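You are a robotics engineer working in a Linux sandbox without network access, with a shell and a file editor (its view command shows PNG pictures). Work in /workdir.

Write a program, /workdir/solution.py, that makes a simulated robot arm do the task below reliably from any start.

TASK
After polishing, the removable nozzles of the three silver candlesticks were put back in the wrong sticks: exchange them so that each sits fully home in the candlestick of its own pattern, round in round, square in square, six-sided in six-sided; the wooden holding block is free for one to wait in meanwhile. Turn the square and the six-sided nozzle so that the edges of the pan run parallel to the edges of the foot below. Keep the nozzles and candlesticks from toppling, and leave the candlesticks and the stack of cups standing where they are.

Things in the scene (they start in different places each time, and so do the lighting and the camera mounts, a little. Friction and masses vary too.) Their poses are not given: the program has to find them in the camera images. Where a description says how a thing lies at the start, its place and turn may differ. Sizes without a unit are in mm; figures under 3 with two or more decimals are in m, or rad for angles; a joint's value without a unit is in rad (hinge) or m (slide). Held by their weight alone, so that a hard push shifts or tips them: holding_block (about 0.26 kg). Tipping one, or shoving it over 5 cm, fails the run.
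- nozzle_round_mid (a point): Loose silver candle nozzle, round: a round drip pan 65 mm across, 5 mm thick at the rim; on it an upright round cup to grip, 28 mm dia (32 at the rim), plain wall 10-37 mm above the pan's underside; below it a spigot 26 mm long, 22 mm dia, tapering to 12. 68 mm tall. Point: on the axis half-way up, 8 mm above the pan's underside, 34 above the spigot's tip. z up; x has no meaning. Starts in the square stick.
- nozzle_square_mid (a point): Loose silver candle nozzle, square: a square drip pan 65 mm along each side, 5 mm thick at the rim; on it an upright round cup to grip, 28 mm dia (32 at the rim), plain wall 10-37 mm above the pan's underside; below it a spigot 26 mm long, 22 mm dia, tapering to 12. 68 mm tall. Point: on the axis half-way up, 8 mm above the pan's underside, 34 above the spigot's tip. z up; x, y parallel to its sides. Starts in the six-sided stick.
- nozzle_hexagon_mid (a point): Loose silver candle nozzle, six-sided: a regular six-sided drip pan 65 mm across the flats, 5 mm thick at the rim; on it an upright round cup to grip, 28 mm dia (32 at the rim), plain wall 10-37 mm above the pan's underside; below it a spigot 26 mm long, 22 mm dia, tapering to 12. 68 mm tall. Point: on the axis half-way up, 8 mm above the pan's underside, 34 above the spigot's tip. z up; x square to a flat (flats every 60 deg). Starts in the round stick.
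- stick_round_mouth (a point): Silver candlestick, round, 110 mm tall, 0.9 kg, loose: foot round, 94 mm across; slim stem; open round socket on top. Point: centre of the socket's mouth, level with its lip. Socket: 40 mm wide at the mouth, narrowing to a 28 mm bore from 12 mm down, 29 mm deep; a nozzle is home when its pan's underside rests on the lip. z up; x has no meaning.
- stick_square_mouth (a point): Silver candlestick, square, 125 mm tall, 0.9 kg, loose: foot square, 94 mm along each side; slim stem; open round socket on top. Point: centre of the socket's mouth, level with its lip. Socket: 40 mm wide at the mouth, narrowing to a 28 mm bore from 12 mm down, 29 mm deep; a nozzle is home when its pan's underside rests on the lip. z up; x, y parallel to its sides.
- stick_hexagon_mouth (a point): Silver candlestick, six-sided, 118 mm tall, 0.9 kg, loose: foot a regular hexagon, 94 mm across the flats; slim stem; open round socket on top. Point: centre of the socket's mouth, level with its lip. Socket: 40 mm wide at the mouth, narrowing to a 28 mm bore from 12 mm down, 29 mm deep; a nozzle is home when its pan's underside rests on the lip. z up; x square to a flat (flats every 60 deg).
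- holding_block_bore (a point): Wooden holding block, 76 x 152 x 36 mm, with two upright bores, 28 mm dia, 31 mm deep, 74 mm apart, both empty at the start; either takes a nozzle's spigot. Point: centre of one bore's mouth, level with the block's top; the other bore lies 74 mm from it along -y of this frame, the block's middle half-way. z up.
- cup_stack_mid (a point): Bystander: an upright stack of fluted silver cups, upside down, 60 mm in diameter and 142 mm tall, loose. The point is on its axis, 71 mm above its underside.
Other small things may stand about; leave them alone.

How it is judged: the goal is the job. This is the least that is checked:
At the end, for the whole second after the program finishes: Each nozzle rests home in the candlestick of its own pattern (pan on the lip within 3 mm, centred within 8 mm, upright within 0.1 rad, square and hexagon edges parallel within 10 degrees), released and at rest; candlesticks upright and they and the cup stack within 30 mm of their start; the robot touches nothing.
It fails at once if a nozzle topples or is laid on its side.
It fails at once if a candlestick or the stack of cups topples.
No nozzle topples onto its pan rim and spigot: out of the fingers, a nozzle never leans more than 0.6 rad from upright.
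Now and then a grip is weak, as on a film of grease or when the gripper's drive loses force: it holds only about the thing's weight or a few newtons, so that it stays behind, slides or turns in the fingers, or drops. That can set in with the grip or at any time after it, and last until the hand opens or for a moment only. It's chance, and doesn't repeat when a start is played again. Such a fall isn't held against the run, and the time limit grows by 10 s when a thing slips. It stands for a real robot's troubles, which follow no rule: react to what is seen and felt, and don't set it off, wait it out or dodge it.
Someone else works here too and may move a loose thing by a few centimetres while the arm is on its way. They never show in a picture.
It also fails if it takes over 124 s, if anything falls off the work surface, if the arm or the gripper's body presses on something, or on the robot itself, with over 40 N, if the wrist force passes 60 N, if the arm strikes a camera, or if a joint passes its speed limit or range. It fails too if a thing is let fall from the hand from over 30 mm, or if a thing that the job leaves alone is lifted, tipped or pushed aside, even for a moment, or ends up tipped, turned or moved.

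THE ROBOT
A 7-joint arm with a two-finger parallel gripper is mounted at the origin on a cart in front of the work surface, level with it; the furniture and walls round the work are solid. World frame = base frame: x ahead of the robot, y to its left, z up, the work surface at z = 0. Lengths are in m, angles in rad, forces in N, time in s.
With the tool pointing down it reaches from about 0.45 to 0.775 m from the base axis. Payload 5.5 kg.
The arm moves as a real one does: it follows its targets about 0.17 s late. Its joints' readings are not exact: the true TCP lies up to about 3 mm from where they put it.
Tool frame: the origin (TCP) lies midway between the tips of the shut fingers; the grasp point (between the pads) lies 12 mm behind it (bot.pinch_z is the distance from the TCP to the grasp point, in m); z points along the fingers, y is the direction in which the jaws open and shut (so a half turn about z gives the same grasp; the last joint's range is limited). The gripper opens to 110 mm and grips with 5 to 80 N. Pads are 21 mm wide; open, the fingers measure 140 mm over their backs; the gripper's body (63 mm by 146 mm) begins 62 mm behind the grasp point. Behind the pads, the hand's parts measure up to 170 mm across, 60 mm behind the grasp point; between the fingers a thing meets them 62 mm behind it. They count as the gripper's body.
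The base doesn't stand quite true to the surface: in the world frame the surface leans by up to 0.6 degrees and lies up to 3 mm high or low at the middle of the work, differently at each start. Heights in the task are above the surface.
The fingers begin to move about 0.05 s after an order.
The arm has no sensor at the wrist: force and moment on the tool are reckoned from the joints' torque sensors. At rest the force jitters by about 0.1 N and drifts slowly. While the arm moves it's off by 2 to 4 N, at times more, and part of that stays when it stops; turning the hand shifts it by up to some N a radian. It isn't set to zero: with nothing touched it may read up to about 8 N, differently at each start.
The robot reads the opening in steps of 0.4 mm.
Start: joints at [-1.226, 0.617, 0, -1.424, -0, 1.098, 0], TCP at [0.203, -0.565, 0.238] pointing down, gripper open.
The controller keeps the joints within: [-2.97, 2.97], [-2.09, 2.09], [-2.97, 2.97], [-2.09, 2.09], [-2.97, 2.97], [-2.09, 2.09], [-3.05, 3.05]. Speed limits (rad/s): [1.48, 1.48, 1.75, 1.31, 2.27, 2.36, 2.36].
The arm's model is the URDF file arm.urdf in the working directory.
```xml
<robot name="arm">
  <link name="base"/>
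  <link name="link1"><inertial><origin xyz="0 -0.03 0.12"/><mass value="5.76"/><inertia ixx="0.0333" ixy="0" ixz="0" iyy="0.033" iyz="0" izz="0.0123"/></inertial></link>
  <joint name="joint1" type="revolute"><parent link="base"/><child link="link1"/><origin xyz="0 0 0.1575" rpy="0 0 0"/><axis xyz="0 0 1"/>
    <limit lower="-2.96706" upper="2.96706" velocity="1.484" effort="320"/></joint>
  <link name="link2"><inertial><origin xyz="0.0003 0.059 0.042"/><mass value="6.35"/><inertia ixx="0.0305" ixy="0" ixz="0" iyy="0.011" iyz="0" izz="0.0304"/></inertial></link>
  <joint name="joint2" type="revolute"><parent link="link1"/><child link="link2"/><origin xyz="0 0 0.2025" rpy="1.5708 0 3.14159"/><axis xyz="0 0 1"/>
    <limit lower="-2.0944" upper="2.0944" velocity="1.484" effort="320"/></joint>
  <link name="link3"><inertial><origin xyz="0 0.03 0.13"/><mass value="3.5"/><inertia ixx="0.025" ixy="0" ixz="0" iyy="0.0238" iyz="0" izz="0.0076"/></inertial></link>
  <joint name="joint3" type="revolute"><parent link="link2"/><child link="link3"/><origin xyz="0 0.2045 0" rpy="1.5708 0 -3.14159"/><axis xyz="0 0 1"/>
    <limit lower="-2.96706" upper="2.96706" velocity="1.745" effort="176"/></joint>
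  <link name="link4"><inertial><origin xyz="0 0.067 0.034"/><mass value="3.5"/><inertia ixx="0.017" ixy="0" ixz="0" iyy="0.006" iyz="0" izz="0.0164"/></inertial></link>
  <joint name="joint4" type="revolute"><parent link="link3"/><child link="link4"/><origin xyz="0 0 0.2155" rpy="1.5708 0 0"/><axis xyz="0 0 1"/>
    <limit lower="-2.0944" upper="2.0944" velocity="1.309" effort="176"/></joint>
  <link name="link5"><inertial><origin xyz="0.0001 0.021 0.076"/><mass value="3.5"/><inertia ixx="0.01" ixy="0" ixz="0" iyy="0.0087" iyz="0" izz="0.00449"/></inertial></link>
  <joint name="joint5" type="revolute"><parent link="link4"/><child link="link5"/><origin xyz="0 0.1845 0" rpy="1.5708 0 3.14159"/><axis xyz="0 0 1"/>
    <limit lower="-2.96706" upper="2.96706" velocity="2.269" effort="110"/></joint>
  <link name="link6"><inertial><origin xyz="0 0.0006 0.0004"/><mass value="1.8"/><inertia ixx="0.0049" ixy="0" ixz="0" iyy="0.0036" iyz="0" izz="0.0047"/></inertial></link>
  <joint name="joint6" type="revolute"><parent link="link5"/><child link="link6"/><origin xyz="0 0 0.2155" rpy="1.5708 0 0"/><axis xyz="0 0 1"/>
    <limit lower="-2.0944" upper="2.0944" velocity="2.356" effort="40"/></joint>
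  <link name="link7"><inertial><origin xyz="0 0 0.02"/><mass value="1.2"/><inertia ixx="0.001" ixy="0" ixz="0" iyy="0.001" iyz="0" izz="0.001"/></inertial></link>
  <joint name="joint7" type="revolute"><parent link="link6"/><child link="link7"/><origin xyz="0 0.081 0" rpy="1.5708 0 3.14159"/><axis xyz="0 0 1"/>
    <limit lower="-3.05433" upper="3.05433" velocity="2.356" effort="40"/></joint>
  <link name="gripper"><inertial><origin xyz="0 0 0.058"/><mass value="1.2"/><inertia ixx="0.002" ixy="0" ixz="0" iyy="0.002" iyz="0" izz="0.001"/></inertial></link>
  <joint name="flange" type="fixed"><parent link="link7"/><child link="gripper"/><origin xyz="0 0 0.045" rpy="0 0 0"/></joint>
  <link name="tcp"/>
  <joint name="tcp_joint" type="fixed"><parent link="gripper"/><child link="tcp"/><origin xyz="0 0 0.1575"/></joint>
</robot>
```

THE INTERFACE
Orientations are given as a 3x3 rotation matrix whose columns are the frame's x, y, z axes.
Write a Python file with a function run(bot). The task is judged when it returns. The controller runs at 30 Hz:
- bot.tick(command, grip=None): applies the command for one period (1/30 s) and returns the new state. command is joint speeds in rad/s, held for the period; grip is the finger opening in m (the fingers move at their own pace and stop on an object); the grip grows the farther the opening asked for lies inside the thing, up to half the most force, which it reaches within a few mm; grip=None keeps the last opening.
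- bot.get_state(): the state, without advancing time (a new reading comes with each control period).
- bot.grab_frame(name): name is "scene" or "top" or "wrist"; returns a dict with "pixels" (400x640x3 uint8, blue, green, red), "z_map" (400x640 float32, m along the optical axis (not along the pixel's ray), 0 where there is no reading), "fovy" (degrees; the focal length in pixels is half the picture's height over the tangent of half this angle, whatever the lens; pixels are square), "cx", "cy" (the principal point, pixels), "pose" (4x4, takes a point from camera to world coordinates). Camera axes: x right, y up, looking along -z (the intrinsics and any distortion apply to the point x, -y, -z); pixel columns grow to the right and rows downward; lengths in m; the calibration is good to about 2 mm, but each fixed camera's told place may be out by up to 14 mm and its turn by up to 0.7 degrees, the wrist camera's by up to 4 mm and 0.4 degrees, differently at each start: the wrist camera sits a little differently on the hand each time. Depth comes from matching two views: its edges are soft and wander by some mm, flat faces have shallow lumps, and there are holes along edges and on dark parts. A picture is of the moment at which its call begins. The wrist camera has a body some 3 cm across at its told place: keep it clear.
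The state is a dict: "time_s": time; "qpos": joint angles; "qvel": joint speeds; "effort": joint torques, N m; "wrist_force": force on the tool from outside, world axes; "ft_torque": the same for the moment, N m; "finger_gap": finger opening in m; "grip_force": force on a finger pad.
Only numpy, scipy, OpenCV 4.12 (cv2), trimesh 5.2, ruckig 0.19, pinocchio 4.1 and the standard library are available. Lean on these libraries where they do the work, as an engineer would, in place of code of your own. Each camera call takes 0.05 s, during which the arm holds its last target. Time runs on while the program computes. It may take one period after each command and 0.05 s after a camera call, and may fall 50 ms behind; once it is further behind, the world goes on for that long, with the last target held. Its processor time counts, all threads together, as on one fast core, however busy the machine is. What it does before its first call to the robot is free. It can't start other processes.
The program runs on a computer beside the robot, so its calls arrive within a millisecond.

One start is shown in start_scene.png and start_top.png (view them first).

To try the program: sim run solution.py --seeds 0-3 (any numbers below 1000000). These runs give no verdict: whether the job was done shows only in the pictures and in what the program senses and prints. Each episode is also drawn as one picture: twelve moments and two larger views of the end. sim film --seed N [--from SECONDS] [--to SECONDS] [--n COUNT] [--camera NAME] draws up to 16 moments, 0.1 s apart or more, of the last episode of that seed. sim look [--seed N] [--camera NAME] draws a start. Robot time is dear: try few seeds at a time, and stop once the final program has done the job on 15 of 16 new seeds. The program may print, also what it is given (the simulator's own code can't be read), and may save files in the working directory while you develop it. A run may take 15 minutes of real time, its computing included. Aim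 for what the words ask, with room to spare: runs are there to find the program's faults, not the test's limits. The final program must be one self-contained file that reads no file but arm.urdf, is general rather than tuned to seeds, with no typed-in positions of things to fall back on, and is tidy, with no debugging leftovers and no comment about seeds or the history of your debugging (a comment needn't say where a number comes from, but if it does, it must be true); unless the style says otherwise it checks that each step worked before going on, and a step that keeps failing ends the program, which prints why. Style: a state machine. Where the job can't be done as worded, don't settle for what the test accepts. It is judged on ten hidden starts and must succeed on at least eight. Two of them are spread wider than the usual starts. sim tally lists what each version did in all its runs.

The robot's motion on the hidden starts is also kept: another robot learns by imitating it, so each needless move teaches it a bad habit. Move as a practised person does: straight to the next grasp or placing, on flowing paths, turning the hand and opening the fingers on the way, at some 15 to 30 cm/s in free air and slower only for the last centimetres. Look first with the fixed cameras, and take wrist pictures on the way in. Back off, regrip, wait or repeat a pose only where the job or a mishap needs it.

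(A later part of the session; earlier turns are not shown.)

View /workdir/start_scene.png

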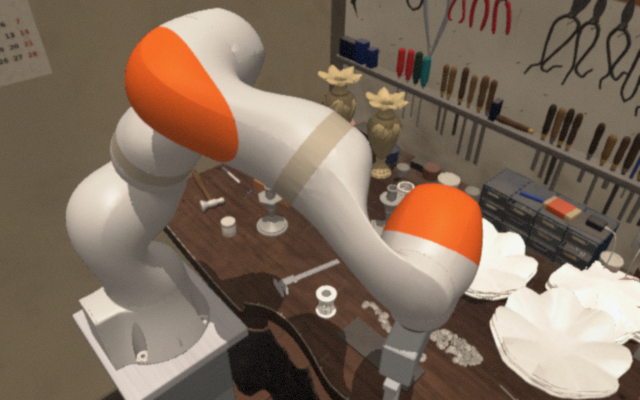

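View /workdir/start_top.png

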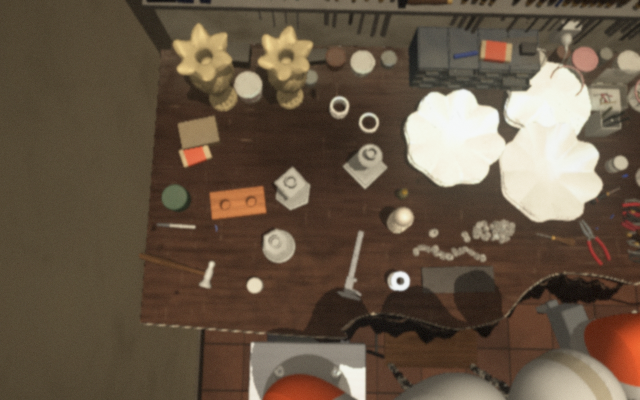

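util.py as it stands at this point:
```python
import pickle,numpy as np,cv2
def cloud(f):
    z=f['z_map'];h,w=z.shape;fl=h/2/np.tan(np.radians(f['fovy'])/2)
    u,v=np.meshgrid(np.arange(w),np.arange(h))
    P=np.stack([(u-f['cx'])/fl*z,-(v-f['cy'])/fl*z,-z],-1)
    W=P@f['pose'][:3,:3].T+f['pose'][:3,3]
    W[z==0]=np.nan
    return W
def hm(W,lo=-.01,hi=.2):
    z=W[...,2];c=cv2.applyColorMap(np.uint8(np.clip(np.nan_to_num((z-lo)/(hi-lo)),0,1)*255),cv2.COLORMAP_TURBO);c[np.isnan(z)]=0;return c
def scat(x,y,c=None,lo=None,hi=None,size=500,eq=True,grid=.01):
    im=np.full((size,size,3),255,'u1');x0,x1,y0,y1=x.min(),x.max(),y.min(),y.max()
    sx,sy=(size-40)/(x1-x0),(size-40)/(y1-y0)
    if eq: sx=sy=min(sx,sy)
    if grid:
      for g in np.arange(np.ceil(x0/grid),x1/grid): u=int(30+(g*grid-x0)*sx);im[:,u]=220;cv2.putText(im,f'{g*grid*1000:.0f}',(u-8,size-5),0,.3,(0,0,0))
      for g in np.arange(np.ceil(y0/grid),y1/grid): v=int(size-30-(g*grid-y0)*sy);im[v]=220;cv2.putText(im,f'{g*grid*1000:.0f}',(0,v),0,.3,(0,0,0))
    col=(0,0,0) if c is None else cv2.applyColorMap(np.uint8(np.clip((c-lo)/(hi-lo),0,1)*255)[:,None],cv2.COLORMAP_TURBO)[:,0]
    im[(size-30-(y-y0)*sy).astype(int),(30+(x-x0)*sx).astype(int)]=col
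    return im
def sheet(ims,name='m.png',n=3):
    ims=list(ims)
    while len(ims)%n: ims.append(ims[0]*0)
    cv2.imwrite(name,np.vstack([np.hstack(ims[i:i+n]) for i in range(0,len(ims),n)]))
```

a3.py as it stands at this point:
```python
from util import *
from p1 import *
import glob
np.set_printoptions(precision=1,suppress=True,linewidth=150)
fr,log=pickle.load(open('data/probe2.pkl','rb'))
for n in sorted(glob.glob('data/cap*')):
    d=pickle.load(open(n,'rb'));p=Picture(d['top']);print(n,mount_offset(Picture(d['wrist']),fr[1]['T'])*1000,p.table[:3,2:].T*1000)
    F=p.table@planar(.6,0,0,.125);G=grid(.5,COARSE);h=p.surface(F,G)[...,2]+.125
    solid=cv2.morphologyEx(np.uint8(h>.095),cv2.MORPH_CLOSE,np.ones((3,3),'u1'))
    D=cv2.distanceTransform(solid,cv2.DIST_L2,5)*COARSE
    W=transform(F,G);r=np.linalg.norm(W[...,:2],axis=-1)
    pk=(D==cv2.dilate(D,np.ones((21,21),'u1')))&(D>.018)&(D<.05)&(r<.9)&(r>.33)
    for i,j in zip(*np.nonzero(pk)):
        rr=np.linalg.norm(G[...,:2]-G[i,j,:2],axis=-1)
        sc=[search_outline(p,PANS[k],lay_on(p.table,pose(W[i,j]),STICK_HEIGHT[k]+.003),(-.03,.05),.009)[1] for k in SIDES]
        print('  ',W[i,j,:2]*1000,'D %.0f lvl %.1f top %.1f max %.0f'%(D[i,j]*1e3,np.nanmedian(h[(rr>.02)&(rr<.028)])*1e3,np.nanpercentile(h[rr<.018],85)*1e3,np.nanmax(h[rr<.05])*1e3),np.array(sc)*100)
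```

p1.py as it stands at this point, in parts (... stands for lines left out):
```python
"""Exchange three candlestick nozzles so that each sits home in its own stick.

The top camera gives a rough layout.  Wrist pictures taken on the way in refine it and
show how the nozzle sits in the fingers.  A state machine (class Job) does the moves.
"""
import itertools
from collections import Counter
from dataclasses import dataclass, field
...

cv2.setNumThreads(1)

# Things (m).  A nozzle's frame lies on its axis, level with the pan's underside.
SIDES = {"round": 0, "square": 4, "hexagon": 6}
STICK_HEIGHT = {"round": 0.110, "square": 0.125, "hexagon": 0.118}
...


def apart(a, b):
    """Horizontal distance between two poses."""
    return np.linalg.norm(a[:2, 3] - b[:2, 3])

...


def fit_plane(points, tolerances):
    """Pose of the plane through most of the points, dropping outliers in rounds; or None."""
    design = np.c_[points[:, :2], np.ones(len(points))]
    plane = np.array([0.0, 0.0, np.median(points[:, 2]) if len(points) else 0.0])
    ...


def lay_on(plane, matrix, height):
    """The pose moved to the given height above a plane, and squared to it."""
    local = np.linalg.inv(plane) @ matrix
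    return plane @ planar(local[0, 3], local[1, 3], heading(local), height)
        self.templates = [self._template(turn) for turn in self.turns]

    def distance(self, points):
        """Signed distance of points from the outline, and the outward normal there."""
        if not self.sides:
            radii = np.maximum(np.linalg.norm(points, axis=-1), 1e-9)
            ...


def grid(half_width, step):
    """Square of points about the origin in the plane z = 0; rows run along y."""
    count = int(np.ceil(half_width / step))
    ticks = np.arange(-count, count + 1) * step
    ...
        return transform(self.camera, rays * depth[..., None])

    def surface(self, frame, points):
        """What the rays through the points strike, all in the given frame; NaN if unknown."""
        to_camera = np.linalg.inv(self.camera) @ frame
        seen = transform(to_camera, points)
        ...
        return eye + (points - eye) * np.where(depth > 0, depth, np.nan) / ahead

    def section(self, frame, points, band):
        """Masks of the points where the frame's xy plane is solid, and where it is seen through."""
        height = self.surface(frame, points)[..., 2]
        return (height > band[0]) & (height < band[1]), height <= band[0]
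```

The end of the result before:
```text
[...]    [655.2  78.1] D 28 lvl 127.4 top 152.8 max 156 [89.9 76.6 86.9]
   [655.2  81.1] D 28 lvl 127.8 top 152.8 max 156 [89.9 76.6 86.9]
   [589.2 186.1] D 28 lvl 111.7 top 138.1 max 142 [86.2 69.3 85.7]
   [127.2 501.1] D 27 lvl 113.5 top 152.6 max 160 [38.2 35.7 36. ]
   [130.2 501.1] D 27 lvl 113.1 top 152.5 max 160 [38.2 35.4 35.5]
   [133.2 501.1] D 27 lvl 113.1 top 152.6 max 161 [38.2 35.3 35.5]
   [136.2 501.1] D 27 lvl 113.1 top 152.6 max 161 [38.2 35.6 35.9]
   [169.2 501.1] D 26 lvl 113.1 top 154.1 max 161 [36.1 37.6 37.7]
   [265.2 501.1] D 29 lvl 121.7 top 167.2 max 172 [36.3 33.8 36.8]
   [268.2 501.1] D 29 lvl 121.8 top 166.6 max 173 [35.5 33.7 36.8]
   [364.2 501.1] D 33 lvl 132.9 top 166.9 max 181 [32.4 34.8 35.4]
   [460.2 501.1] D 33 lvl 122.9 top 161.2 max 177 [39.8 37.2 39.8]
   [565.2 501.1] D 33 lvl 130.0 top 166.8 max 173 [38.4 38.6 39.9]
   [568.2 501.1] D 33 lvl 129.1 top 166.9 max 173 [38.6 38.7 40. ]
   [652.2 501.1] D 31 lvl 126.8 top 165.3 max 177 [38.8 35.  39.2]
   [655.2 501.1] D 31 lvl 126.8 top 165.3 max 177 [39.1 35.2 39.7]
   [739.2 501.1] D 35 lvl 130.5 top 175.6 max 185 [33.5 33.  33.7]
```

```bash
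cd /workdir; cat > solution.py <<'E'
"""Exchange three candlestick nozzles so that each sits home in its own stick.

The top camera gives a rough layout.  Wrist pictures taken on the way in refine it and
show how the nozzle sits in the fingers.  A state machine (class Job) makes the moves.
Lengths are in m, angles in rad, forces in N, times in s.
"""
import itertools
from collections import Counter, deque
from dataclasses import dataclass
from enum import Enum, auto
from functools import partial

import cv2
import numpy as np
import pinocchio as pin
from ruckig import InputParameter, Ruckig, Synchronization, Trajectory

cv2.setNumThreads(1)

# Things.  A nozzle's frame lies on its axis, level with the pan's underside.
SIDES = {"round": 0, "square": 4, "hexagon": 6}
STICK_HEIGHT = {"round": 0.110, "square": 0.125, "hexagon": 0.118}
STARTS_IN = {"round": "square", "square": "hexagon", "hexagon": "round"}
PAN_WIDTH, PAN_FLOOR, PAN_RIM = 0.065, 0.0023, 0.005
CUP_DIAMETER, CUP_TOP, SPIGOT = 0.028, 0.042, 0.026
FOOT_WIDTH, FOOT_EDGE = 0.094, 0.005
BLOCK_SIZE, BLOCK_HEIGHT, BORE_OFFSET = (0.076, 0.152), 0.036, 0.037
TALLEST = max(STICK_HEIGHT.values()) + CUP_TOP

# Hand.  Its frame is the tool frame turned over about x, so that z points up.
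FLIP = np.diag([1.0, -1.0, -1.0, 1.0])
FINGER_HALF_WIDTH = 0.0105
GRIP_HEIGHT = 0.0105            # fingertips above the pan's underside: pads on the plain wall
OPEN, SHUT = 0.060, 0.018
HAND_BOXES = (                  # centre x, half length x, half width y, height of the underside
    (0.0, 0.011, 0.046, 0.0),       # fingers
    (0.0, 0.032, 0.085, 0.072),     # body
    (-0.06, 0.032, 0.028, 0.118),   # camera
    (0.0, 0.070, 0.070, 0.190))     # wrist

# Motion.
PERIOD, PICTURE_TIME = 1 / 30, 0.05
REACH = (0.45, 0.775)
FAST, SLOW, TURN_SPEED = 0.27, 0.06, 1.3
LOOK_DISTANCE, LOOK_INTERVAL = 0.15, 0.4
TOUCH_FORCE, BUMP_FORCE = 9.0, 22.0
MAX_SETBACKS = 4

# Grid pitches for finding and for fitting outlines.
COARSE, FINE = 0.003, 0.001
SEARCH_RADIUS = 0.085


class Abort(Exception):
    """The job cannot go on."""


# ---------------------------------------------------------------- geometry

def pose(position=(0.0, 0.0, 0.0), rotation=np.eye(3)):
    matrix = np.eye(4)
    matrix[:3, :3], matrix[:3, 3] = rotation, position
    return matrix


def planar(x=0.0, y=0.0, turn=0.0, z=0.0):
    return pose((x, y, z), pin.exp3(np.array([0.0, 0.0, turn])))


def transform(matrix, points):
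    return points @ matrix[:3, :3].T + matrix[:3, 3]


def tilt_vector(normal):
    """Rotation vector of the shortest rotation that takes the z axis to the given direction."""
    axis = np.array([-normal[1], normal[0], 0.0])
    sine = np.linalg.norm(axis)
    return axis / max(sine, 1e-12) * np.arctan2(sine, normal[2])


def lean(matrix):
    return np.linalg.norm(tilt_vector(matrix[:3, 2]))


def heading(matrix):
    """Turn of a pose about the vertical, once its lean is taken out."""
    return np.arctan2(matrix[1, 0] - matrix[0, 1], matrix[0, 0] + matrix[1, 1])


def levelled(matrix):
    """The pose without its lean, if that is no more than measuring error."""
    if lean(matrix) > 0.04:
        return matrix
    return planar(matrix[0, 3], matrix[1, 3], heading(matrix), matrix[2, 3])


def wrap(angle, period=2 * np.pi):
    return (angle + period / 2) % period - period / 2


def apart(a, b):
    """Horizontal distance between two poses."""
    return np.linalg.norm(a[:2, 3] - b[:2, 3])


def lay_on(plane, matrix, height):
    """The pose moved to the given height above a plane, and squared to it."""
    local = np.linalg.inv(plane) @ matrix
    return plane @ planar(local[0, 3], local[1, 3], heading(local), height)


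def fit_plane(points, tolerances):
    """Pose of the plane through most of the points, dropping outliers in rounds; or None."""
    design = np.c_[points[:, :2], np.ones(len(points))]
    plane = np.array([0.0, 0.0, np.median(points[:, 2]) if len(points) else 0.0])
    for tolerance in tolerances:
        near = np.abs(design @ plane - points[:, 2]) < tolerance
        if near.sum() < 60:
            return None
        plane = np.linalg.lstsq(design[near], points[near, 2], rcond=None)[0]
    return pose((0.0, 0.0, plane[2]), pin.exp3(tilt_vector((-plane[0], -plane[1], 1.0))))


def grid(half_width, step):
    """Square of points about the origin in the plane z = 0; rows run along y."""
    count = int(np.ceil(half_width / step))
    ticks = np.arange(-count, count + 1) * step
    x, y = np.meshgrid(ticks, ticks)
    return np.dstack([x, y, np.zeros_like(x)])


def radii(points):
    return np.hypot(points[..., 0], points[..., 1])


class Outline:
    """A circle (no sides), or a polygon given by the distances of its sides from the centre."""

    def __init__(self, sides, *apothems):
        self.sides = sides
        self.apothems = np.resize(apothems, max(sides, 1))
        angles = np.linspace(0, 2 * np.pi, sides, endpoint=False)
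        self.normals = np.c_[np.cos(angles), np.sin(angles)]
        self.period = 2 * np.pi / max(sides, 1) * len(apothems)
        if sides == 4:
            self.radius = np.hypot(*self.apothems[:2])
        else:
            self.radius = apothems[0] / (np.cos(np.pi / sides) if sides else 1.0)
        count = int(self.period * self.radius / 0.008) + 1 if sides else 1
        self.turns = wrap(np.arange(count) * self.period / count, self.period)
        self.templates = [self._template(turn) for turn in self.turns]

    def distance(self, points):
        """Signed distance of points from the outline, and the outward normal there."""
        points = points[..., :2]
        if not self.sides:
            radius = np.maximum(radii(points), 1e-9)
            return radius - self.apothems[0], points / radius[..., None]
        beyond = points @ self.normals.T - self.apothems
        return beyond.max(-1), self.normals[beyond.argmax(-1)]

    def _template(self, turn):
        """+1 inside the outline, -1 in a band around it."""
        band = 3 * COARSE
        distance = self.distance(transform(planar(turn=-turn), grid(self.radius + band, COARSE)))[0]
        return np.float32(np.clip(-distance / COARSE, -1, 1) * (distance < band))


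PANS = {kind: Outline(sides, PAN_WIDTH / 2) for kind, sides in SIDES.items()}
FEET = {kind: Outline(sides, FOOT_WIDTH / 2) for kind, sides in SIDES.items()}
BLOCK = Outline(4, BLOCK_SIZE[0] / 2, BLOCK_SIZE[1] / 2)


# ---------------------------------------------------------------- perception

class Picture:
    """A colour and depth picture, with the plane of the work surface found in it."""

    def __init__(self, frame, shift=(0.0, 0.0, 0.0)):
        self.colour = frame["pixels"]
        self.depth = cv2.medianBlur(frame["z_map"], 3)
        self.camera = pose(shift) @ frame["pose"] @ FLIP
        self.focal = self.depth.shape[0] / 2 / np.tan(np.radians(frame["fovy"]) / 2)
        self.centre = np.array([frame["cx"], frame["cy"]])
        points = self.cloud(8)
        table = fit_plane(points[np.abs(points[:, 2]) < 0.04], (0.012, 0.006, 0.004, 0.0025))
        self.table = np.eye(4) if table is None else table

    def cloud(self, stride, smooth_only=False):
        """World points of every so many pixels, optionally without those at depth edges."""
        valid = self.depth > 0
        if smooth_only:
            kernel = np.ones((5, 5), np.uint8)
            valid &= cv2.morphologyEx(self.depth, cv2.MORPH_GRADIENT, kernel) < 0.03
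        rows, columns = np.array(np.nonzero(valid[::stride, ::stride])) * stride
        rays = np.c_[(np.c_[columns, rows] - self.centre) / self.focal, np.ones(len(rows))]
        return transform(self.camera, rays * self.depth[rows, columns, None])

    def sample(self, image, frame, points):
        """The image's values at a grid of points given in a frame, and the points' depths."""
        seen = transform(np.linalg.inv(self.camera) @ frame, points)
        ahead = np.maximum(seen[..., 2:], 1e-3)
        pixels = np.float32(seen[..., :2] / ahead * self.focal + self.centre)
        return cv2.remap(image, pixels, None, cv2.INTER_NEAREST), ahead

    def surface(self, frame, points):
        """What the rays through the points strike, all in the given frame; NaN if unknown."""
        depth, ahead = self.sample(self.depth, frame, points)
        eye = (np.linalg.inv(frame) @ self.camera)[:3, 3]
        return eye + (points - eye) * np.where(depth > 0, depth, np.nan)[..., None] / ahead

    def section(self, frame, points, band):
        """Masks of the points where the frame's xy plane is solid, and where it is seen through."""
        height = self.surface(frame, points)[..., 2]
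        return (height > band[0]) & (height < band[1]), height <= band[0]


@dataclass
class Fix:
    pose: np.ndarray
    firmness: float     # number of edge points that pin the position in its weakest direction


def search_outline(picture, outline, frame, band, radius, taken=()):
    """Pose and score of the best match around the frame, away from poses taken by other things."""
    rim = len(outline.templates[0]) // 2
    points = grid(radius + rim * COARSE, COARSE)
    solid, clear = picture.section(frame, points, band)
    evidence = np.float32(solid) - np.float32(clear)
    scores = np.array([cv2.matchTemplate(evidence, t, cv2.TM_CCORR) for t in outline.templates])
    centres = points[rim:-rim, rim:-rim]
    world = transform(frame, centres)
    for other in taken:
        scores[:, radii(world - other[:3, 3]) < 0.055] = -np.inf
    turn, row, column = np.unravel_index(scores.argmax(), scores.shape)
    best = frame @ planar(*centres[row, column, :2], outline.turns[turn])
    return best, scores.max() / np.abs(outline.templates[turn]).sum()


def fit_outline(picture, outline, frame, band):
    """Fit the outline to the edges seen near the frame; None if they are too few or disagree."""
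    points = grid(outline.radius + 0.008, FINE)
    solid, clear = picture.section(frame, points, band)
    kernel = np.ones((3, 3), np.uint8)
    solid = cv2.morphologyEx(np.uint8(solid), cv2.MORPH_OPEN, kernel)
    beside_clear = cv2.dilate(np.uint8(clear), kernel, iterations=2) > 0
    edges = points[(solid > cv2.erode(solid, kernel)) & beside_clear]
    step = np.eye(4)
    for tolerance in (0.007, 0.005, 0.003, 0.002, 0.002):
        local = transform(np.linalg.inv(step), edges)
        distance, normals = outline.distance(local)
        distance = distance + FINE      # edge points lie one cell inside the outline
        weights = np.clip(1 - (distance / tolerance) ** 2, 0, None) ** 2
        jacobian = np.c_[normals, normals[:, 1] * local[:, 0] - normals[:, 0] * local[:, 1]]
        information = jacobian.T @ (jacobian * weights[:, None]) + np.diag([0.5, 0.5, 2e-4])
        step = step @ planar(*np.linalg.solve(information, jacobian.T @ (weights * distance)))
    distance = outline.distance(transform(np.linalg.inv(step), points))[0]
    inside = (distance < -0.003) & (distance > -0.014)
    firmness = 1 / np.linalg.eigvalsh(np.linalg.inv(information)[:2, :2]).max()
    if firmness < 14 or clear[inside].sum() > 0.06 * solid[inside].sum():
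        return None
    return Fix(frame @ step, firmness)


def locate_nozzle(picture, kind, guess, radius, taken=()):
    """Pose of a nozzle whose pan lies about in the plane of the guess; or None."""
    pan = PANS[kind]
    frame, score = search_outline(picture, pan, guess @ planar(z=PAN_FLOOR), (-0.007, 0.007),
                                  radius, taken)
    if score < 0.2:
        return None
    for _ in range(2):
        points = picture.surface(frame, grid(pan.radius, 1.5 * FINE)).reshape(-1, 3)
        points = points[np.abs(points[:, 2]) < 0.012]
        floor = (pan.distance(points)[0] < -0.0055) & (radii(points) > CUP_DIAMETER / 2 + 0.004)
        plane = fit_plane(points[floor], (0.008, 0.004, 0.002, 0.001))
        if plane is None:
            return None
        rim = frame @ plane @ planar(z=PAN_RIM - PAN_FLOOR)
        fix = fit_outline(picture, pan, rim, (-0.0055, 0.003))
        if fix is None:
            return None
        frame = fix.pose @ planar(z=PAN_FLOOR - PAN_RIM)
    return frame @ planar(z=-PAN_FLOOR)


def mount_offset(picture, tcp):
    """Where the open fingertips appear in the tool frame: the error of the wrist camera's place."""
    x, y, z = transform(np.linalg.inv(tcp), picture.cloud(1)).T
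    fingers = (np.abs(x) < 0.02) & (z > -0.055) & (z < 0.015)
    x, y, z = x[fingers], y[fingers], z[fingers]
    front = np.median(x[(z < -0.01) & (x < np.percentile(x, 20) + 0.003)])
    inner = (x > front + 0.004) & (x < front + 0.017) & (z < -0.032)
    middle = (np.median(y[inner & (y > 0)]) + np.median(y[inner & (y < 0)])) / 2
    tip = np.percentile(z[(np.abs(x - front) < 0.0015) & (z > -0.02)], 98)
    offset = np.array([front + FINGER_HALF_WIDTH, middle, tip])
    return offset if np.linalg.norm(offset) < 0.009 else np.zeros(3)


def within_reach(points, margin):
    distance = radii(points)
    return (distance > REACH[0] - margin) & (distance < REACH[1] + margin) & (points[..., 0] > 0.2)


def tint(colours):
    return colours / np.maximum(colours.sum(-1, keepdims=True), 1.0)


def survey_sticks(picture):
    """Rough pose of each stick on the table, told apart by height, pan shape and silver foot."""
    frame = picture.table @ planar(np.mean(REACH), z=np.mean(list(STICK_HEIGHT.values())))
    points = grid(0.6, COARSE)
    height = picture.surface(frame, points)[..., 2]
    tall = cv2.morphologyEx(np.uint8(height > -0.025), cv2.MORPH_CLOSE, np.ones((3, 3), np.uint8))
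    width = cv2.distanceTransform(tall, cv2.DIST_L2, 5) * COARSE
    window = np.ones((31, 31), np.uint8)
    peaks = ((width == cv2.dilate(width, window)) & (width > 0.018)
             & (cv2.dilate(np.uint8(height > 0.07), window) == 0)
             & within_reach(transform(frame, points), 0.1))
    centres = cv2.connectedComponentsWithStats(cv2.dilate(np.uint8(peaks), window[:9, :9]))[3][1:]
    patch, surroundings = grid(FOOT_WIDTH / 2, COARSE), grid(0.15, 3 * COARSE)
    radius = radii(patch)
    options = []
    for column, row in np.int32(np.round(centres)):
        spot = frame @ pose(points[row, column])
        base = lay_on(picture.table, spot, FOOT_EDGE)
        foot = tint(np.float32(picture.sample(picture.colour, base, patch)[0]))
        around = tint(np.float32(picture.sample(picture.colour, base, surroundings)[0]))
        wood, silver = np.median(around, (0, 1)), np.median(foot[radius < 0.02], 0)
        ring = foot[(radius > 0.034) & (radius < 0.042)]
        bare = np.mean(np.abs(ring - wood).sum(-1) < np.abs(ring - silver).sum(-1))
        costs = {}
        for nozzle, stick in STARTS_IN.items():
            level = lay_on(picture.table, spot, STICK_HEIGHT[stick] + PAN_FLOOR)
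            level, score = search_outline(picture, PANS[nozzle], level, (-0.025, 0.05), 0.009)
            rise = picture.surface(level, patch)[(radius > 0.02) & (radius < 0.028), 2]
            cost = abs(np.median(rise[np.isfinite(rise)])) / 0.004 + 10 * (1 - score + bare)
            costs[stick] = cost, lay_on(picture.table, level, 0.0)
        options.append(costs)
    if len(options) < len(SIDES):
        return None
    best = min(itertools.permutations(options, len(SIDES)),
               key=lambda chosen: sum(costs[kind][0] for kind, costs in zip(SIDES, chosen)))
    return {kind: costs[kind][1] for kind, costs in zip(SIDES, best)}


def survey_block(picture):
    """Rough pose of the block on the table: the orange patch at its height that fits it best."""
    frame = picture.table @ planar(np.mean(REACH), z=BLOCK_HEIGHT)
    points, band = grid(0.6, 2 * COARSE), (-0.014, 0.014)
    blue, green, red = cv2.split(np.float32(picture.sample(picture.colour, frame, points)[0]))
    mask = (picture.section(frame, points, band)[0] & (red > 1.4 * blue) & (red > 1.12 * green)
            & within_reach(transform(frame, points), 0.15))
    _, _, stats, centres = cv2.connectedComponentsWithStats(np.uint8(mask))
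    large = stats[1:, cv2.CC_STAT_AREA] * (2 * COARSE) ** 2 > 0.25 * np.prod(BLOCK_SIZE)
    matches = [search_outline(picture, BLOCK, frame @ pose(points[row, column]), band, 0.03)
               for column, row in np.int32(np.round(centres[1:][large]))]
    if not matches:
        return None
    return lay_on(picture.table, max(matches, key=lambda match: match[1])[0], 0.0)


# ---------------------------------------------------------------- what is where

class Stand:
    """A candlestick or the block: a thing with seats for nozzles, tracked by its outline."""

    def __init__(self, base, outline, level, band):
        self.base, self.outline, self.level, self.band = base, outline, level, band
        self.weight = 0.0       # firmness of the fixes behind the present pose

    def observe(self, picture, taken):
        """Update the pose from a wrist picture; returns whether the thing was seen."""
        frame = lay_on(picture.table, self.base, self.level)
        fix = fit_outline(picture, self.outline, frame, self.band) if self.weight else None
        if fix is None:
            match, score = search_outline(picture, self.outline, frame, self.band,
                                          SEARCH_RADIUS, taken)
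            fix = fit_outline(picture, self.outline, match, self.band) if score > 0.25 else None
            if fix is None or not self.confirmed(picture, fix.pose):
                return False
        base = lay_on(picture.table, fix.pose, 0.0)
        turn = wrap(heading(base) - heading(self.base), self.outline.period)
        if apart(base, self.base) > 0.006 or abs(turn) > 0.08:
            self.weight = 0.0
        self.weight += fix.firmness
        turned = heading(self.base) + turn * fix.firmness / self.weight
        self.base = base @ planar(turn=turned - heading(base))
        return True

    def confirmed(self, picture, frame):
        """Whether the rest of the thing stands where a match of its outline puts it."""
        raise NotImplementedError


class Stick(Stand):
    def __init__(self, kind, base):
        super().__init__(base, FEET[kind], FOOT_EDGE, (-0.002, 0.022))
        self.seat = Seat(self, planar(z=STICK_HEIGHT[kind]), f"the {kind} stick")

    def confirmed(self, picture, frame):
        rise = picture.surface(frame, grid(0.012, COARSE))[..., 2]
        return np.mean(rise > 0.014) > 0.8


class Block(Stand):
    def __init__(self, base):
        super().__init__(base, BLOCK, BLOCK_HEIGHT, (-0.004, 0.004))
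        self.seats = [Seat(self, planar(y=side * BORE_OFFSET, z=BLOCK_HEIGHT), "the block")
                      for side in (-1, 1)]

    def confirmed(self, picture, frame):
        return picture.section(frame, grid(0.015, COARSE), self.band)[1].mean() < 0.1


@dataclass(eq=False)
class Seat:
    """A socket or bore; its pose is that of a nozzle resting in it."""
    stand: Stand
    offset: np.ndarray
    name: str

    @property
    def pose(self):
        return self.stand.base @ self.offset


@dataclass(eq=False)
class Nozzle:
    kind: str
    home: Seat
    seat: Seat
    pose: np.ndarray
    done: bool = False

    def fault_in(self, seat):
        """What keeps the nozzle from sitting properly in the seat; None if nothing does."""
        local = np.linalg.inv(seat.pose) @ self.pose
        if radii(local[:3, 3]) > 0.007 or abs(local[2, 3]) > 0.0025 or lean(local) > 0.07:
            return "is not fully down"
        pan = PANS[self.kind]
        if seat is self.home and pan.sides and abs(wrap(heading(local), pan.period)) > 0.1:
            return "is not parallel to the foot"
        return None


class World:
    """The sticks, the block, the nozzles, and points on whatever else stands tall."""

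    def __init__(self, picture, sticks, block):
        self.sticks = {kind: Stick(kind, base) for kind, base in sticks.items()}
        self.block = Block(block)
        self.stands = [*self.sticks.values(), self.block]
        self.seats = [stick.seat for stick in self.sticks.values()] + self.block.seats
        self.nozzles = [Nozzle(kind, self.sticks[kind].seat, self.sticks[start].seat,
                               self.sticks[start].seat.pose) for kind, start in STARTS_IN.items()]
        self.clutter = np.zeros((0, 3))
        self.add_clutter(transform(np.linalg.inv(picture.table), picture.cloud(3, True)))

    def occupant(self, seat):
        return next((nozzle for nozzle in self.nozzles if nozzle.seat is seat), None)

    def sticks_besides(self, stand):
        return [stick.base for stick in self.sticks.values() if stick is not stand]

    def observe(self, stand, picture):
        return stand.observe(picture, self.sticks_besides(stand))

    def off_the_sticks(self, points):
        return points[np.all([radii(points - stick.base[:3, 3]) > 0.07
                              for stick in self.sticks.values()], axis=0)]

    def add_clutter(self, points):
        points = points[(points[:, 2] > 0.09) & (points[:, 2] < 0.45) & within_reach(points, 0.18)]
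        points = np.vstack([self.clutter, self.off_the_sticks(points)])
        self.clutter = points[np.unique(np.round(points / 0.012) @ (1, 1e3, 1e6), True)[1]]

    def obstacles(self, target):
        """Points on the tall things around a pose, but for a stick right under it."""
        angles = np.linspace(0, 2 * np.pi, 16, endpoint=False)
        ring = np.c_[np.cos(angles), np.sin(angles), np.zeros(16)]
        points = [self.off_the_sticks(self.clutter)]
        for stick in self.sticks.values():
            if apart(stick.base, target) > 0.04:
                top, nozzle = stick.seat.pose[:3, 3], self.occupant(stick.seat)
                points.append(top + ring * 0.023)
                if nozzle:
                    points.append(top + ring * PANS[nozzle.kind].radius + (0, 0, PAN_RIM))
                    points.append(top + ring * 0.016 + (0, 0, CUP_TOP))
        points = np.vstack(points)
        return points[radii(points - target[:3, 3]) < 0.16]


def crowding(hand, obstacles):
    """Cost of a hand pose that comes near obstacles: 0 with room to spare, 10 on touching."""
    x, y, z = transform(np.linalg.inv(hand), obstacles).T
    room = 0.04
    gap = room
    for centre, half_x, half_y, underside in HAND_BOXES:
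        beside = np.hypot(np.maximum(np.abs(x - centre) - half_x, 0),
                          np.maximum(np.abs(y) - half_y, 0))
        gap = np.maximum(beside, 2 * (underside - z)).min(initial=gap)
    return 10 * (1 - gap / room) ** 2


# ---------------------------------------------------------------- motion

class Profile:
    """Jerk-limited motion of some coordinates towards a target that may change on the way."""

    def __init__(self, position, acceleration, jerk):
        count = len(position)
        self.generator, self.trajectory = Ruckig(count), Trajectory(count)
        self.input = InputParameter(count)
        self.input.synchronization = Synchronization.Phase
        self.input.max_acceleration, self.input.max_jerk = acceleration, jerk
        self.reset(position)

    def reset(self, position):
        self.position, self.order, self.clock, self.remaining = np.array(position), None, 0.0, 0.0
        self.input.current_position = position
        self.input.current_velocity = self.input.current_acceleration = [0.0] * len(position)

    def aim(self, target, speed):
        order = (*target, *speed)
        if order != self.order:
            self.input.target_position, self.input.max_velocity = target, speed
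            self.generator.calculate(self.input, self.trajectory)
            self.order, self.clock, self.remaining = order, 0.0, self.trajectory.duration

    def advance(self, duration):
        if self.order is not None:
            self.clock = min(self.clock + duration, self.trajectory.duration)
            self.remaining = self.trajectory.duration - self.clock
            (self.input.current_position, self.input.current_velocity,
             self.input.current_acceleration) = self.trajectory.at_time(self.clock)
            self.position = np.array(self.input.current_position)


class Arm:
    """Drives the hand with two overlapping profiles, one for its height and one for the rest.

    The latter's coordinates are radius, azimuth, heading and the two components of the tilt.
    """

    def __init__(self, bot, model):
        self.bot, self.model, self.data = bot, model, model.createData()
        self.tcp_id = model.getFrameId("tcp")
        self.state = bot.get_state()
        self.joints = np.array(self.state["qpos"])
        self.opening = None
        self.mount = np.zeros(3)
        self.pace = 1.0
        self.usual_force = np.array(self.state["wrist_force"])
        self.height = Profile([self.hand[2, 3]], [0.9], [6.0])
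        self.across = Profile(self.coordinates(self.hand), [0.7, 1.2, 4.0, 2.0, 2.0],
                              [4.0, 7.0, 20.0, 10.0, 10.0])

    @property
    def time(self):
        return self.state["time_s"]

    @property
    def hand(self):
        """Where the hand is now."""
        return self.tcp(self.state["qpos"]) @ FLIP

    @property
    def level(self):
        """The height the hand is being led to just now; it follows a little late."""
        return self.height.position[0]

    @property
    def contact(self):
        """The force on the hand beyond the sensor's slowly changing offset."""
        return np.linalg.norm(self.state["wrist_force"] - self.usual_force)

    @property
    def holding(self):
        return abs(self.state["finger_gap"] - CUP_DIAMETER) < 0.007

    def tcp(self, joints):
        pin.framesForwardKinematics(self.model, self.data, np.asarray(joints))
        return self.data.oMf[self.tcp_id].homogeneous

    @staticmethod
    def coordinates(hand):
        """The heading is unwrapped about the middle of the last joint's range."""
        azimuth = np.arctan2(hand[1, 3], hand[0, 3])
        turn = azimuth + np.pi + wrap(heading(hand) - azimuth - np.pi)
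        return np.r_[radii(hand[:3, 3]), azimuth, turn, tilt_vector(hand[:3, 2])[:2]]

    def steer(self, hand):
        """Head for a pose's place and orientation; the height is set apart."""
        target = self.coordinates(hand)
        radius = max(target[0], self.across.position[0])
        way = np.abs(target - self.across.position)[:2] * (1.0, radius)
        share = np.maximum(way / max(np.linalg.norm(way), 1e-6), 0.3)
        self.across.aim(target, [FAST * share[0], FAST * share[1] / radius, TURN_SPEED, 0.7, 0.7])

    def climb(self, height, speed=FAST):
        self.height.aim([height], [speed])

    def halt(self):
        """Stop where the hand really is."""
        self.height.reset([self.hand[2, 3]])
        self.across.reset(self.coordinates(self.hand))

    def solve(self):
        """Joint angles for the profiles' pose; joint 3 stays put, which keeps the elbow up."""
        radius, azimuth, turn, *tilt = self.across.position
        goal = pose((radius * np.cos(azimuth), radius * np.sin(azimuth), self.level),
                    pin.exp3(np.array([*tilt, 0.0]))) @ planar(turn=turn) @ FLIP
        joints, free = self.joints.copy(), [0, 1, 3, 4, 5, 6]
        for _ in range(3):
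            now = self.tcp(joints)
            error = np.r_[goal[:3, 3] - now[:3, 3], pin.log3(goal[:3, :3] @ now[:3, :3].T)]
            jacobian = pin.computeFrameJacobian(self.model, self.data, joints, self.tcp_id,
                                                pin.LOCAL_WORLD_ALIGNED)[:, free]
            joints[free] += np.linalg.solve(jacobian.T @ jacobian + 1e-4 * np.eye(6),
                                            jacobian.T @ error)
        return np.clip(joints, self.model.lowerPositionLimit + 0.03,
                       self.model.upperPositionLimit - 0.03)

    def tick(self, lead=0.0):
        """One control period; the profiles' clock slows down when a joint nears its top speed."""
        for profile in (self.height, self.across):
            profile.advance(self.pace * (PERIOD + lead))
        speeds = (self.solve() - self.joints) / PERIOD
        load = np.max(np.abs(speeds) / self.model.velocityLimit)
        steady = load * PERIOD / (PERIOD + lead)
        self.pace = float(np.clip(self.pace * (1 + 0.3 * (0.7 - steady)), 0.3, 1.0))
        speeds /= max(1.0, load / 0.9)
        self.joints += speeds * PERIOD
        self.state = self.bot.tick(speeds, self.opening)
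        self.usual_force += 0.02 * (self.state["wrist_force"] - self.usual_force)

    def look(self):
        """Take a wrist picture in passing; returns it with the hand's pose at that moment.

        The targets stand still during the call, so the periods around it make up the time.
        """
        self.tick(PICTURE_TIME / 2)
        hand = self.hand
        frame = self.bot.grab_frame("wrist")
        self.tick(PICTURE_TIME / 2)
        return Picture(frame, -(hand @ FLIP)[:3, :3] @ self.mount), hand

    def set_fingers(self, opening, finished):
        """Order an opening and wait, for a second at most, until the condition holds."""
        self.opening, deadline = opening, self.time + 1.0
        while not finished() and self.time < deadline:
            self.tick()
        return finished()


# ---------------------------------------------------------------- the state machine

class State(Enum):
    SURVEY = auto()
    PLAN = auto()
    REACH = auto()
    GRIP = auto()
    LIFT = auto()
    CARRY = auto()
    RELEASE = auto()
    CHECK = auto()
    FIND = auto()
    WITHDRAW = auto()
    DONE = auto()


class Outcome(Enum):
    ARRIVED = "arrived"
    UNSEEN = "the target was not in sight"
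    BLOCKED = "the hand met something on the way"
    DROPPED = "it slipped out of the fingers"


class Job:
    """Each state is the method of the same name: it does one step, checks it, names the next."""

    def __init__(self, arm):
        self.arm = arm
        self.world = None
        self.nozzle = None      # the nozzle being moved
        self.seat = None        # where it is going
        self.held = None        # its pose in the hand's frame, while it is in the fingers
        self.chores = deque()   # picture work that can wait, done one piece a period
        self.setbacks = Counter()

    def run(self):
        state = State.SURVEY
        while state is not State.DONE:
            state = getattr(self, state.name.lower())()

    def setback(self, step, reason):
        subject = f"{step} the {self.nozzle.kind} nozzle" if self.nozzle else step
        print(f"{self.arm.time:5.1f} s  {subject}: {reason}")
        self.setbacks[subject] += 1
        if self.setbacks[subject] >= MAX_SETBACKS:
            raise Abort(f"{subject} keeps failing: {reason}")

    # ---- states

    def survey(self):
        arm = self.arm
        top, wrist = arm.bot.grab_frame("top"), arm.bot.grab_frame("wrist")
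        arm.mount = mount_offset(Picture(wrist), arm.hand @ FLIP)
        picture = Picture(top)
        sticks, block = survey_sticks(picture), survey_block(picture)
        if sticks is None or block is None:
            self.setback("surveying", "the three sticks and the block are not all to be seen")
            return State.SURVEY
        self.world = World(picture, sticks, block)
        return State.PLAN

    def plan(self):
        """Take a nozzle home if its stick is free; otherwise park one in the block."""
        waiting = [nozzle for nozzle in self.world.nozzles if not nozzle.done]
        if not waiting:
            return State.WITHDRAW
        ready = [nozzle for nozzle in waiting if self.world.occupant(nozzle.home) in (None, nozzle)]
        if ready:
            self.nozzle = min(ready, key=lambda nozzle: apart(nozzle.pose, self.arm.hand))
            self.seat = self.nozzle.home
        else:
            self.nozzle, self.seat = min(itertools.product(waiting, self.free_bores()),
                                         key=lambda choice: self.parking_cost(*choice))
        return State.REACH

    def reach(self):
        self.arm.opening = OPEN
        if self.nozzle.seat and apart(self.nozzle.pose, self.nozzle.seat.pose) > 0.01:
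            self.nozzle.pose = self.nozzle.seat.pose
        outcome = self.approach(self.grasp_poses, self.watch_nozzle, CUP_TOP - GRIP_HEIGHT)
        if outcome is Outcome.ARRIVED:
            return State.GRIP
        self.setback("reaching for", outcome.value)
        if outcome is Outcome.UNSEEN:
            return State.FIND
        self.back_off(0.04)
        return State.REACH

    def grip(self):
        arm = self.arm
        if not arm.set_fingers(SHUT, lambda: arm.holding and arm.state["grip_force"] > 20):
            if not arm.holding:
                self.setback("gripping", "the fingers did not close on the cup")
                self.let_go()
                self.back_off(0.05)
                return State.REACH
        self.held = planar(z=-GRIP_HEIGHT) @ planar(
            turn=heading(np.linalg.inv(arm.hand) @ self.nozzle.pose))
        return State.LIFT

    def lift(self):
        """Start upwards and see in passing that the nozzle comes along."""
        arm, start = self.arm, self.arm.hand[2, 3]
        arm.climb(self.cruise_height())
        while arm.hand[2, 3] < start + 0.016 and arm.holding:
            self.tick()
        if not (arm.holding and self.watch_held(*arm.look())):
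            self.setback("lifting", "it did not come along")
            self.let_go()
            return State.FIND
        self.nozzle.seat = None
        return State.CARRY

    def carry(self):
        if self.seat is not self.nozzle.home:
            self.seat = min(self.free_bores(), key=lambda bore: self.bore_cost(bore)
                            + apart(bore.pose, self.seat.pose))
        outcome = self.approach(self.place_poses, self.watch_seat, SPIGOT)
        if outcome is Outcome.ARRIVED:
            return State.RELEASE
        self.setback("carrying", outcome.value)
        if outcome is Outcome.DROPPED:
            self.nozzle.pose = self.arm.hand @ self.held
            self.arm.halt()
            self.let_go()
            return State.FIND
        self.back_off(0.08 if outcome is Outcome.UNSEEN else 0.04)
        self.watch_seat(*self.arm.look())
        return State.CARRY

    def release(self):
        self.nozzle.pose, self.nozzle.seat = self.arm.hand @ self.held, self.seat
        while not self.let_go():
            self.setback("releasing", "the fingers did not open")
        return State.CHECK

    def check(self):
        """Start upwards and see in passing how the nozzle sits."""
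        arm, nozzle, start = self.arm, self.nozzle, self.arm.hand[2, 3]
        arm.climb(self.cruise_height())
        while arm.hand[2, 3] < start + 0.004:
            self.tick()
        if not self.watch_nozzle(*arm.look()):
            return State.FIND
        return self.judge(nozzle)

    def find(self):
        """Look for a nozzle that is not where it was thought to be."""
        arm, nozzle = self.arm, self.nozzle
        self.back_off(max(0.02, self.cruise_height() + 0.04 - arm.level))
        picture, _ = arm.look()
        for stand in self.world.stands:
            self.world.observe(stand, picture)
        for seat in self.world.seats:
            if self.world.occupant(seat) in (None, nozzle):
                found = locate_nozzle(picture, nozzle.kind, seat.pose, 0.012)
                if found is not None:
                    nozzle.pose, nozzle.seat = found, seat
                    return self.judge(nozzle)
        self.setback("finding", "it is not to be seen")
        return State.FIND

    def withdraw(self):
        arm = self.arm
        arm.climb(self.cruise_height())
        while arm.hand[2, 3] < self.cruise_height() - 0.003:
            self.tick()
        print(f"{arm.time:5.1f} s  all three nozzles are home")
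        return State.DONE

    # ---- choices

    def judge(self, nozzle):
        if nozzle.seat is nozzle.home:
            fault = nozzle.fault_in(nozzle.home)
            nozzle.done = fault is None
            if fault:
                self.setback("seating", f"it {fault}")
        return State.PLAN

    def free_bores(self):
        bores = [bore for bore in self.world.block.seats if self.world.occupant(bore) is None]
        if not bores:
            raise Abort("no bore of the block is free")
        return bores

    def bore_cost(self, bore):
        """Price, as a length of path, of a bore that is hemmed in or near the end of the reach."""
        hand = bore.pose @ planar(z=GRIP_HEIGHT)
        obstacles, radius = self.world.obstacles(hand), radii(hand[:3, 3])
        crowded = min(crowding(hand @ planar(turn=turn), obstacles)
                      for turn in np.linspace(0, 2 * np.pi, 12, endpoint=False))
        return 0.1 * crowded + 20 * max(0.0, REACH[0] - radius, radius - REACH[1])

    def parking_cost(self, first, bore):
        """Length of the whole job's path when it begins by parking this nozzle in this bore."""
        stops, free = [self.arm.hand, first.seat.pose, bore.pose], first.seat
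        for _ in SIDES:
            nozzle = next(nozzle for nozzle in self.world.nozzles if nozzle.home is free)
            if nozzle is first:
                break
            stops += [nozzle.seat.pose, free.pose]
            free = nozzle.seat
        stops += [bore.pose, first.home.pose]
        return sum(apart(a, b) for a, b in itertools.pairwise(stops)) + self.bore_cost(bore)

    def cruise_height(self):
        if self.held is None:
            return TALLEST + 0.035
        return TALLEST + SPIGOT + GRIP_HEIGHT + 0.022

    @staticmethod
    def any_turn(frame, tail, turn):
        """Hand poses frame * turn * tail all round the frame's axis, one with the given heading."""
        first = turn - heading(frame @ tail)
        return [frame @ planar(turn=first + step) @ tail
                for step in np.linspace(0, 2 * np.pi, 24, endpoint=False)]

    def grasp_poses(self, turn):
        return self.any_turn(levelled(self.nozzle.pose), planar(z=GRIP_HEIGHT), turn)

    def place_poses(self, turn):
        seat = levelled(self.seat.pose) @ planar(z=0.0005)
        tail, pan = np.linalg.inv(levelled(self.held)), PANS[self.nozzle.kind]
        if self.seat is self.nozzle.home and pan.sides:
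            return [seat @ planar(turn=side * pan.period) @ tail for side in range(pan.sides)]
        return self.any_turn(seat, tail, turn)

    def choose(self, poses, turn):
        """The hand pose that needs least turning and keeps clear of things and the wrist's stop."""
        hands = poses(turn)
        obstacles = self.world.obstacles(hands[0])

        def cost(hand):
            _, azimuth, goal, *_ = self.arm.coordinates(hand)
            wound = max(0.0, abs(goal - azimuth - np.pi) - 2.6)
            return abs(goal - turn) + crowding(hand, obstacles) + 100 * wound ** 2

        return min(hands, key=cost)

    # ---- looking

    def watch_nozzle(self, picture, hand):
        nozzle, guesses, taken = self.nozzle, [(self.nozzle.pose, 0.012)], []
        stand = nozzle.seat.stand if nozzle.seat else None
        if stand:
            self.world.observe(stand, picture)
            guesses = [(nozzle.seat.pose, SEARCH_RADIUS), *guesses]
            taken = self.world.sticks_besides(stand)
        self.note_surroundings(picture, hand, stand)
        for guess, radius in guesses:
            found = locate_nozzle(picture, nozzle.kind, guess, radius, taken)
            if found is not None:
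                nozzle.pose = found
                return True
        return False

    def watch_held(self, picture, hand):
        """Measure the nozzle in the fingers, where it may have slid, turned or swung."""
        pads = planar(z=self.arm.bot.pinch_z)
        for swing in (0.0, 0.25, -0.25, 0.5, -0.5):
            swung = pads @ pose(rotation=pin.exp3(np.array([0.0, swing, 0.0]))) @ np.linalg.inv(pads)
            found = locate_nozzle(picture, self.nozzle.kind, hand @ swung @ self.held, 0.009)
            if found is not None:
                self.held = np.linalg.inv(hand) @ found
                return True
        return False

    def watch_seat(self, picture, hand):
        in_hand = self.watch_held(picture, hand)
        self.note_surroundings(picture, hand, self.seat.stand)
        return self.world.observe(self.seat.stand, picture) and in_hand

    def note_surroundings(self, picture, hand, skipped):
        def note_clutter():
            points = picture.cloud(8, True)
            self.world.add_clutter(points[radii(points - hand[:3, 3]) > 0.095])

        self.chores = deque(partial(self.world.observe, stand, picture)
                            for stand in self.world.stands if stand is not skipped)
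        self.chores.append(note_clutter)

    # ---- moving

    def tick(self):
        self.arm.tick()
        if self.chores:
            self.chores.popleft()()

    def let_go(self):
        self.held = None
        return self.arm.set_fingers(OPEN, lambda: self.arm.state["finger_gap"] > OPEN - 0.015)

    def back_off(self, distance):
        arm = self.arm
        arm.climb(min(arm.level + distance, 0.34))
        while arm.height.remaining > 0 or arm.across.remaining > 0:
            self.tick()

    def approach(self, poses, watch, depth):
        """Up, over and down to the best of some hand poses in one flowing move.

        poses(heading) lists the poses, watch(picture, hand) renews what they rest on, and
        depth is the last stretch, which is entered only when lined up on a fresh sighting.
        """
        arm = self.arm
        goal = self.choose(poses, arm.across.position[2])
        cruise = max(self.cruise_height(), arm.level)
        looked = seen = -np.inf
        waiting_since = None
        under_way = False
        while True:
            if self.held is not None and not arm.holding:
                return Outcome.DROPPED
            if arm.contact > BUMP_FORCE:
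                arm.halt()
                return Outcome.BLOCKED
            distance, entry = apart(goal, arm.hand), goal[2, 3] + depth + 0.008
            if not under_way and (arm.level > self.cruise_height() - 0.05 or distance < 0.012):
                under_way = True
                arm.steer(goal)
            if under_way and distance < LOOK_DISTANCE and arm.time > looked + LOOK_INTERVAL:
                looked = arm.time
                if watch(*arm.look()):
                    seen = looked
                goal = self.choose(poses, arm.coordinates(goal)[2])
                arm.steer(goal)
                continue
            sighted = arm.time < seen + 2.5 * LOOK_INTERVAL
            lined_up = under_way and sighted and self.lined_up(goal)
            if lined_up and arm.level < entry + 0.012:
                return self.descend(goal)
            if lined_up:
                arm.climb(goal[2, 3], self.descent_speed(entry))
            elif under_way and sighted and arm.across.remaining < 0.65:
                arm.climb(entry)
            else:
                arm.climb(cruise)
            if sighted or not under_way or distance > 0.01:
                waiting_since = arm.time
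            elif arm.time > (waiting_since or looked) + 2 * LOOK_INTERVAL:
                return Outcome.UNSEEN
            self.tick()

    def lined_up(self, goal):
        error = np.abs(self.arm.coordinates(goal) - self.arm.across.position)
        return np.all(error < (0.003, 0.005, 0.06, 0.03, 0.03))

    def descent_speed(self, entry):
        """The speed from which the hand can still slow down gently by the entry height."""
        return min(FAST, np.sqrt(SLOW ** 2 + 0.7 * max(0.0, self.arm.level - entry)))

    def descend(self, goal):
        """The last stretch, slowly, feeling for contact."""
        arm = self.arm
        arm.climb(goal[2, 3], SLOW)
        deadline = arm.time + 3.0
        while arm.time < deadline:
            self.tick()
            short = arm.hand[2, 3] - goal[2, 3]
            if self.held is not None and not arm.holding:
                return Outcome.DROPPED
            if arm.contact > TOUCH_FORCE:
                arm.halt()
                return Outcome.ARRIVED if short < 0.004 else Outcome.BLOCKED
            if short < 0.001 and apart(goal, arm.hand) < 0.001:
                return Outcome.ARRIVED
        return Outcome.BLOCKED


def run(bot):
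    try:
        Job(Arm(bot, MODEL)).run()
    except Abort as reason:
        print(f"Stopped: {reason}")


MODEL = pin.buildModelFromUrdf("arm.urdf")
E
cat > a3.py <<'E'
from util import *
from solution import *
import glob,time
np.set_printoptions(precision=0,suppress=True,linewidth=150)
I=[]
for n in sorted(glob.glob('data/cap*')):
    d=pickle.load(open(n,'rb'));t0=time.process_time();p=Picture(d['top']);S=survey_sticks(p);t1=time.process_time();B=survey_block(p);t2=time.process_time();w=World(p,S,B);t3=time.process_time()
    print(n,np.array([t1-t0,t2-t1,t3-t2])*1e3,len(w.clutter))
    im=p.colour.copy()
    def px(P): s=transform(np.linalg.inv(p.camera),P);return tuple(int(v) for v in s[:2]/s[2]*p.focal+p.centre)
    for s in w.seats: cv2.putText(im,s.name[4],px(s.pose[:3,3]),0,.6,(0,255,0),2)
    for c in w.clutter: cv2.circle(im,px(transform(p.table,c)),0,(255,0,0))
    I.append(im[20:320,130:500])
sheet(I,n=4)
E
OMP_NUM_THREADS=1 python a3.py
```

View /workdir/m.png

```text
data/cap0.pkl [49. 54.  2.] 1119
data/cap1.pkl [36. 50.  2.] 1297
data/cap_0.28802.pkl [35. 35.  2.] 1074
data/cap_0.29144.pkl [39. 38.  2.] 1233
data/cap_0.29972.pkl [38. 19.  2.] 1275
data/cap_0.30007.pkl [39. 37.  2.] 1190
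data/cap_0.30035.pkl [37. 35.  2.] 1176
data/cap_0.30227.pkl [39. 35.  2.] 1226
data/cap_0.31077.pkl [40. 52.  3.] 1137
data/cap_0.31906.pkl [46. 22.  3.] 1299
```

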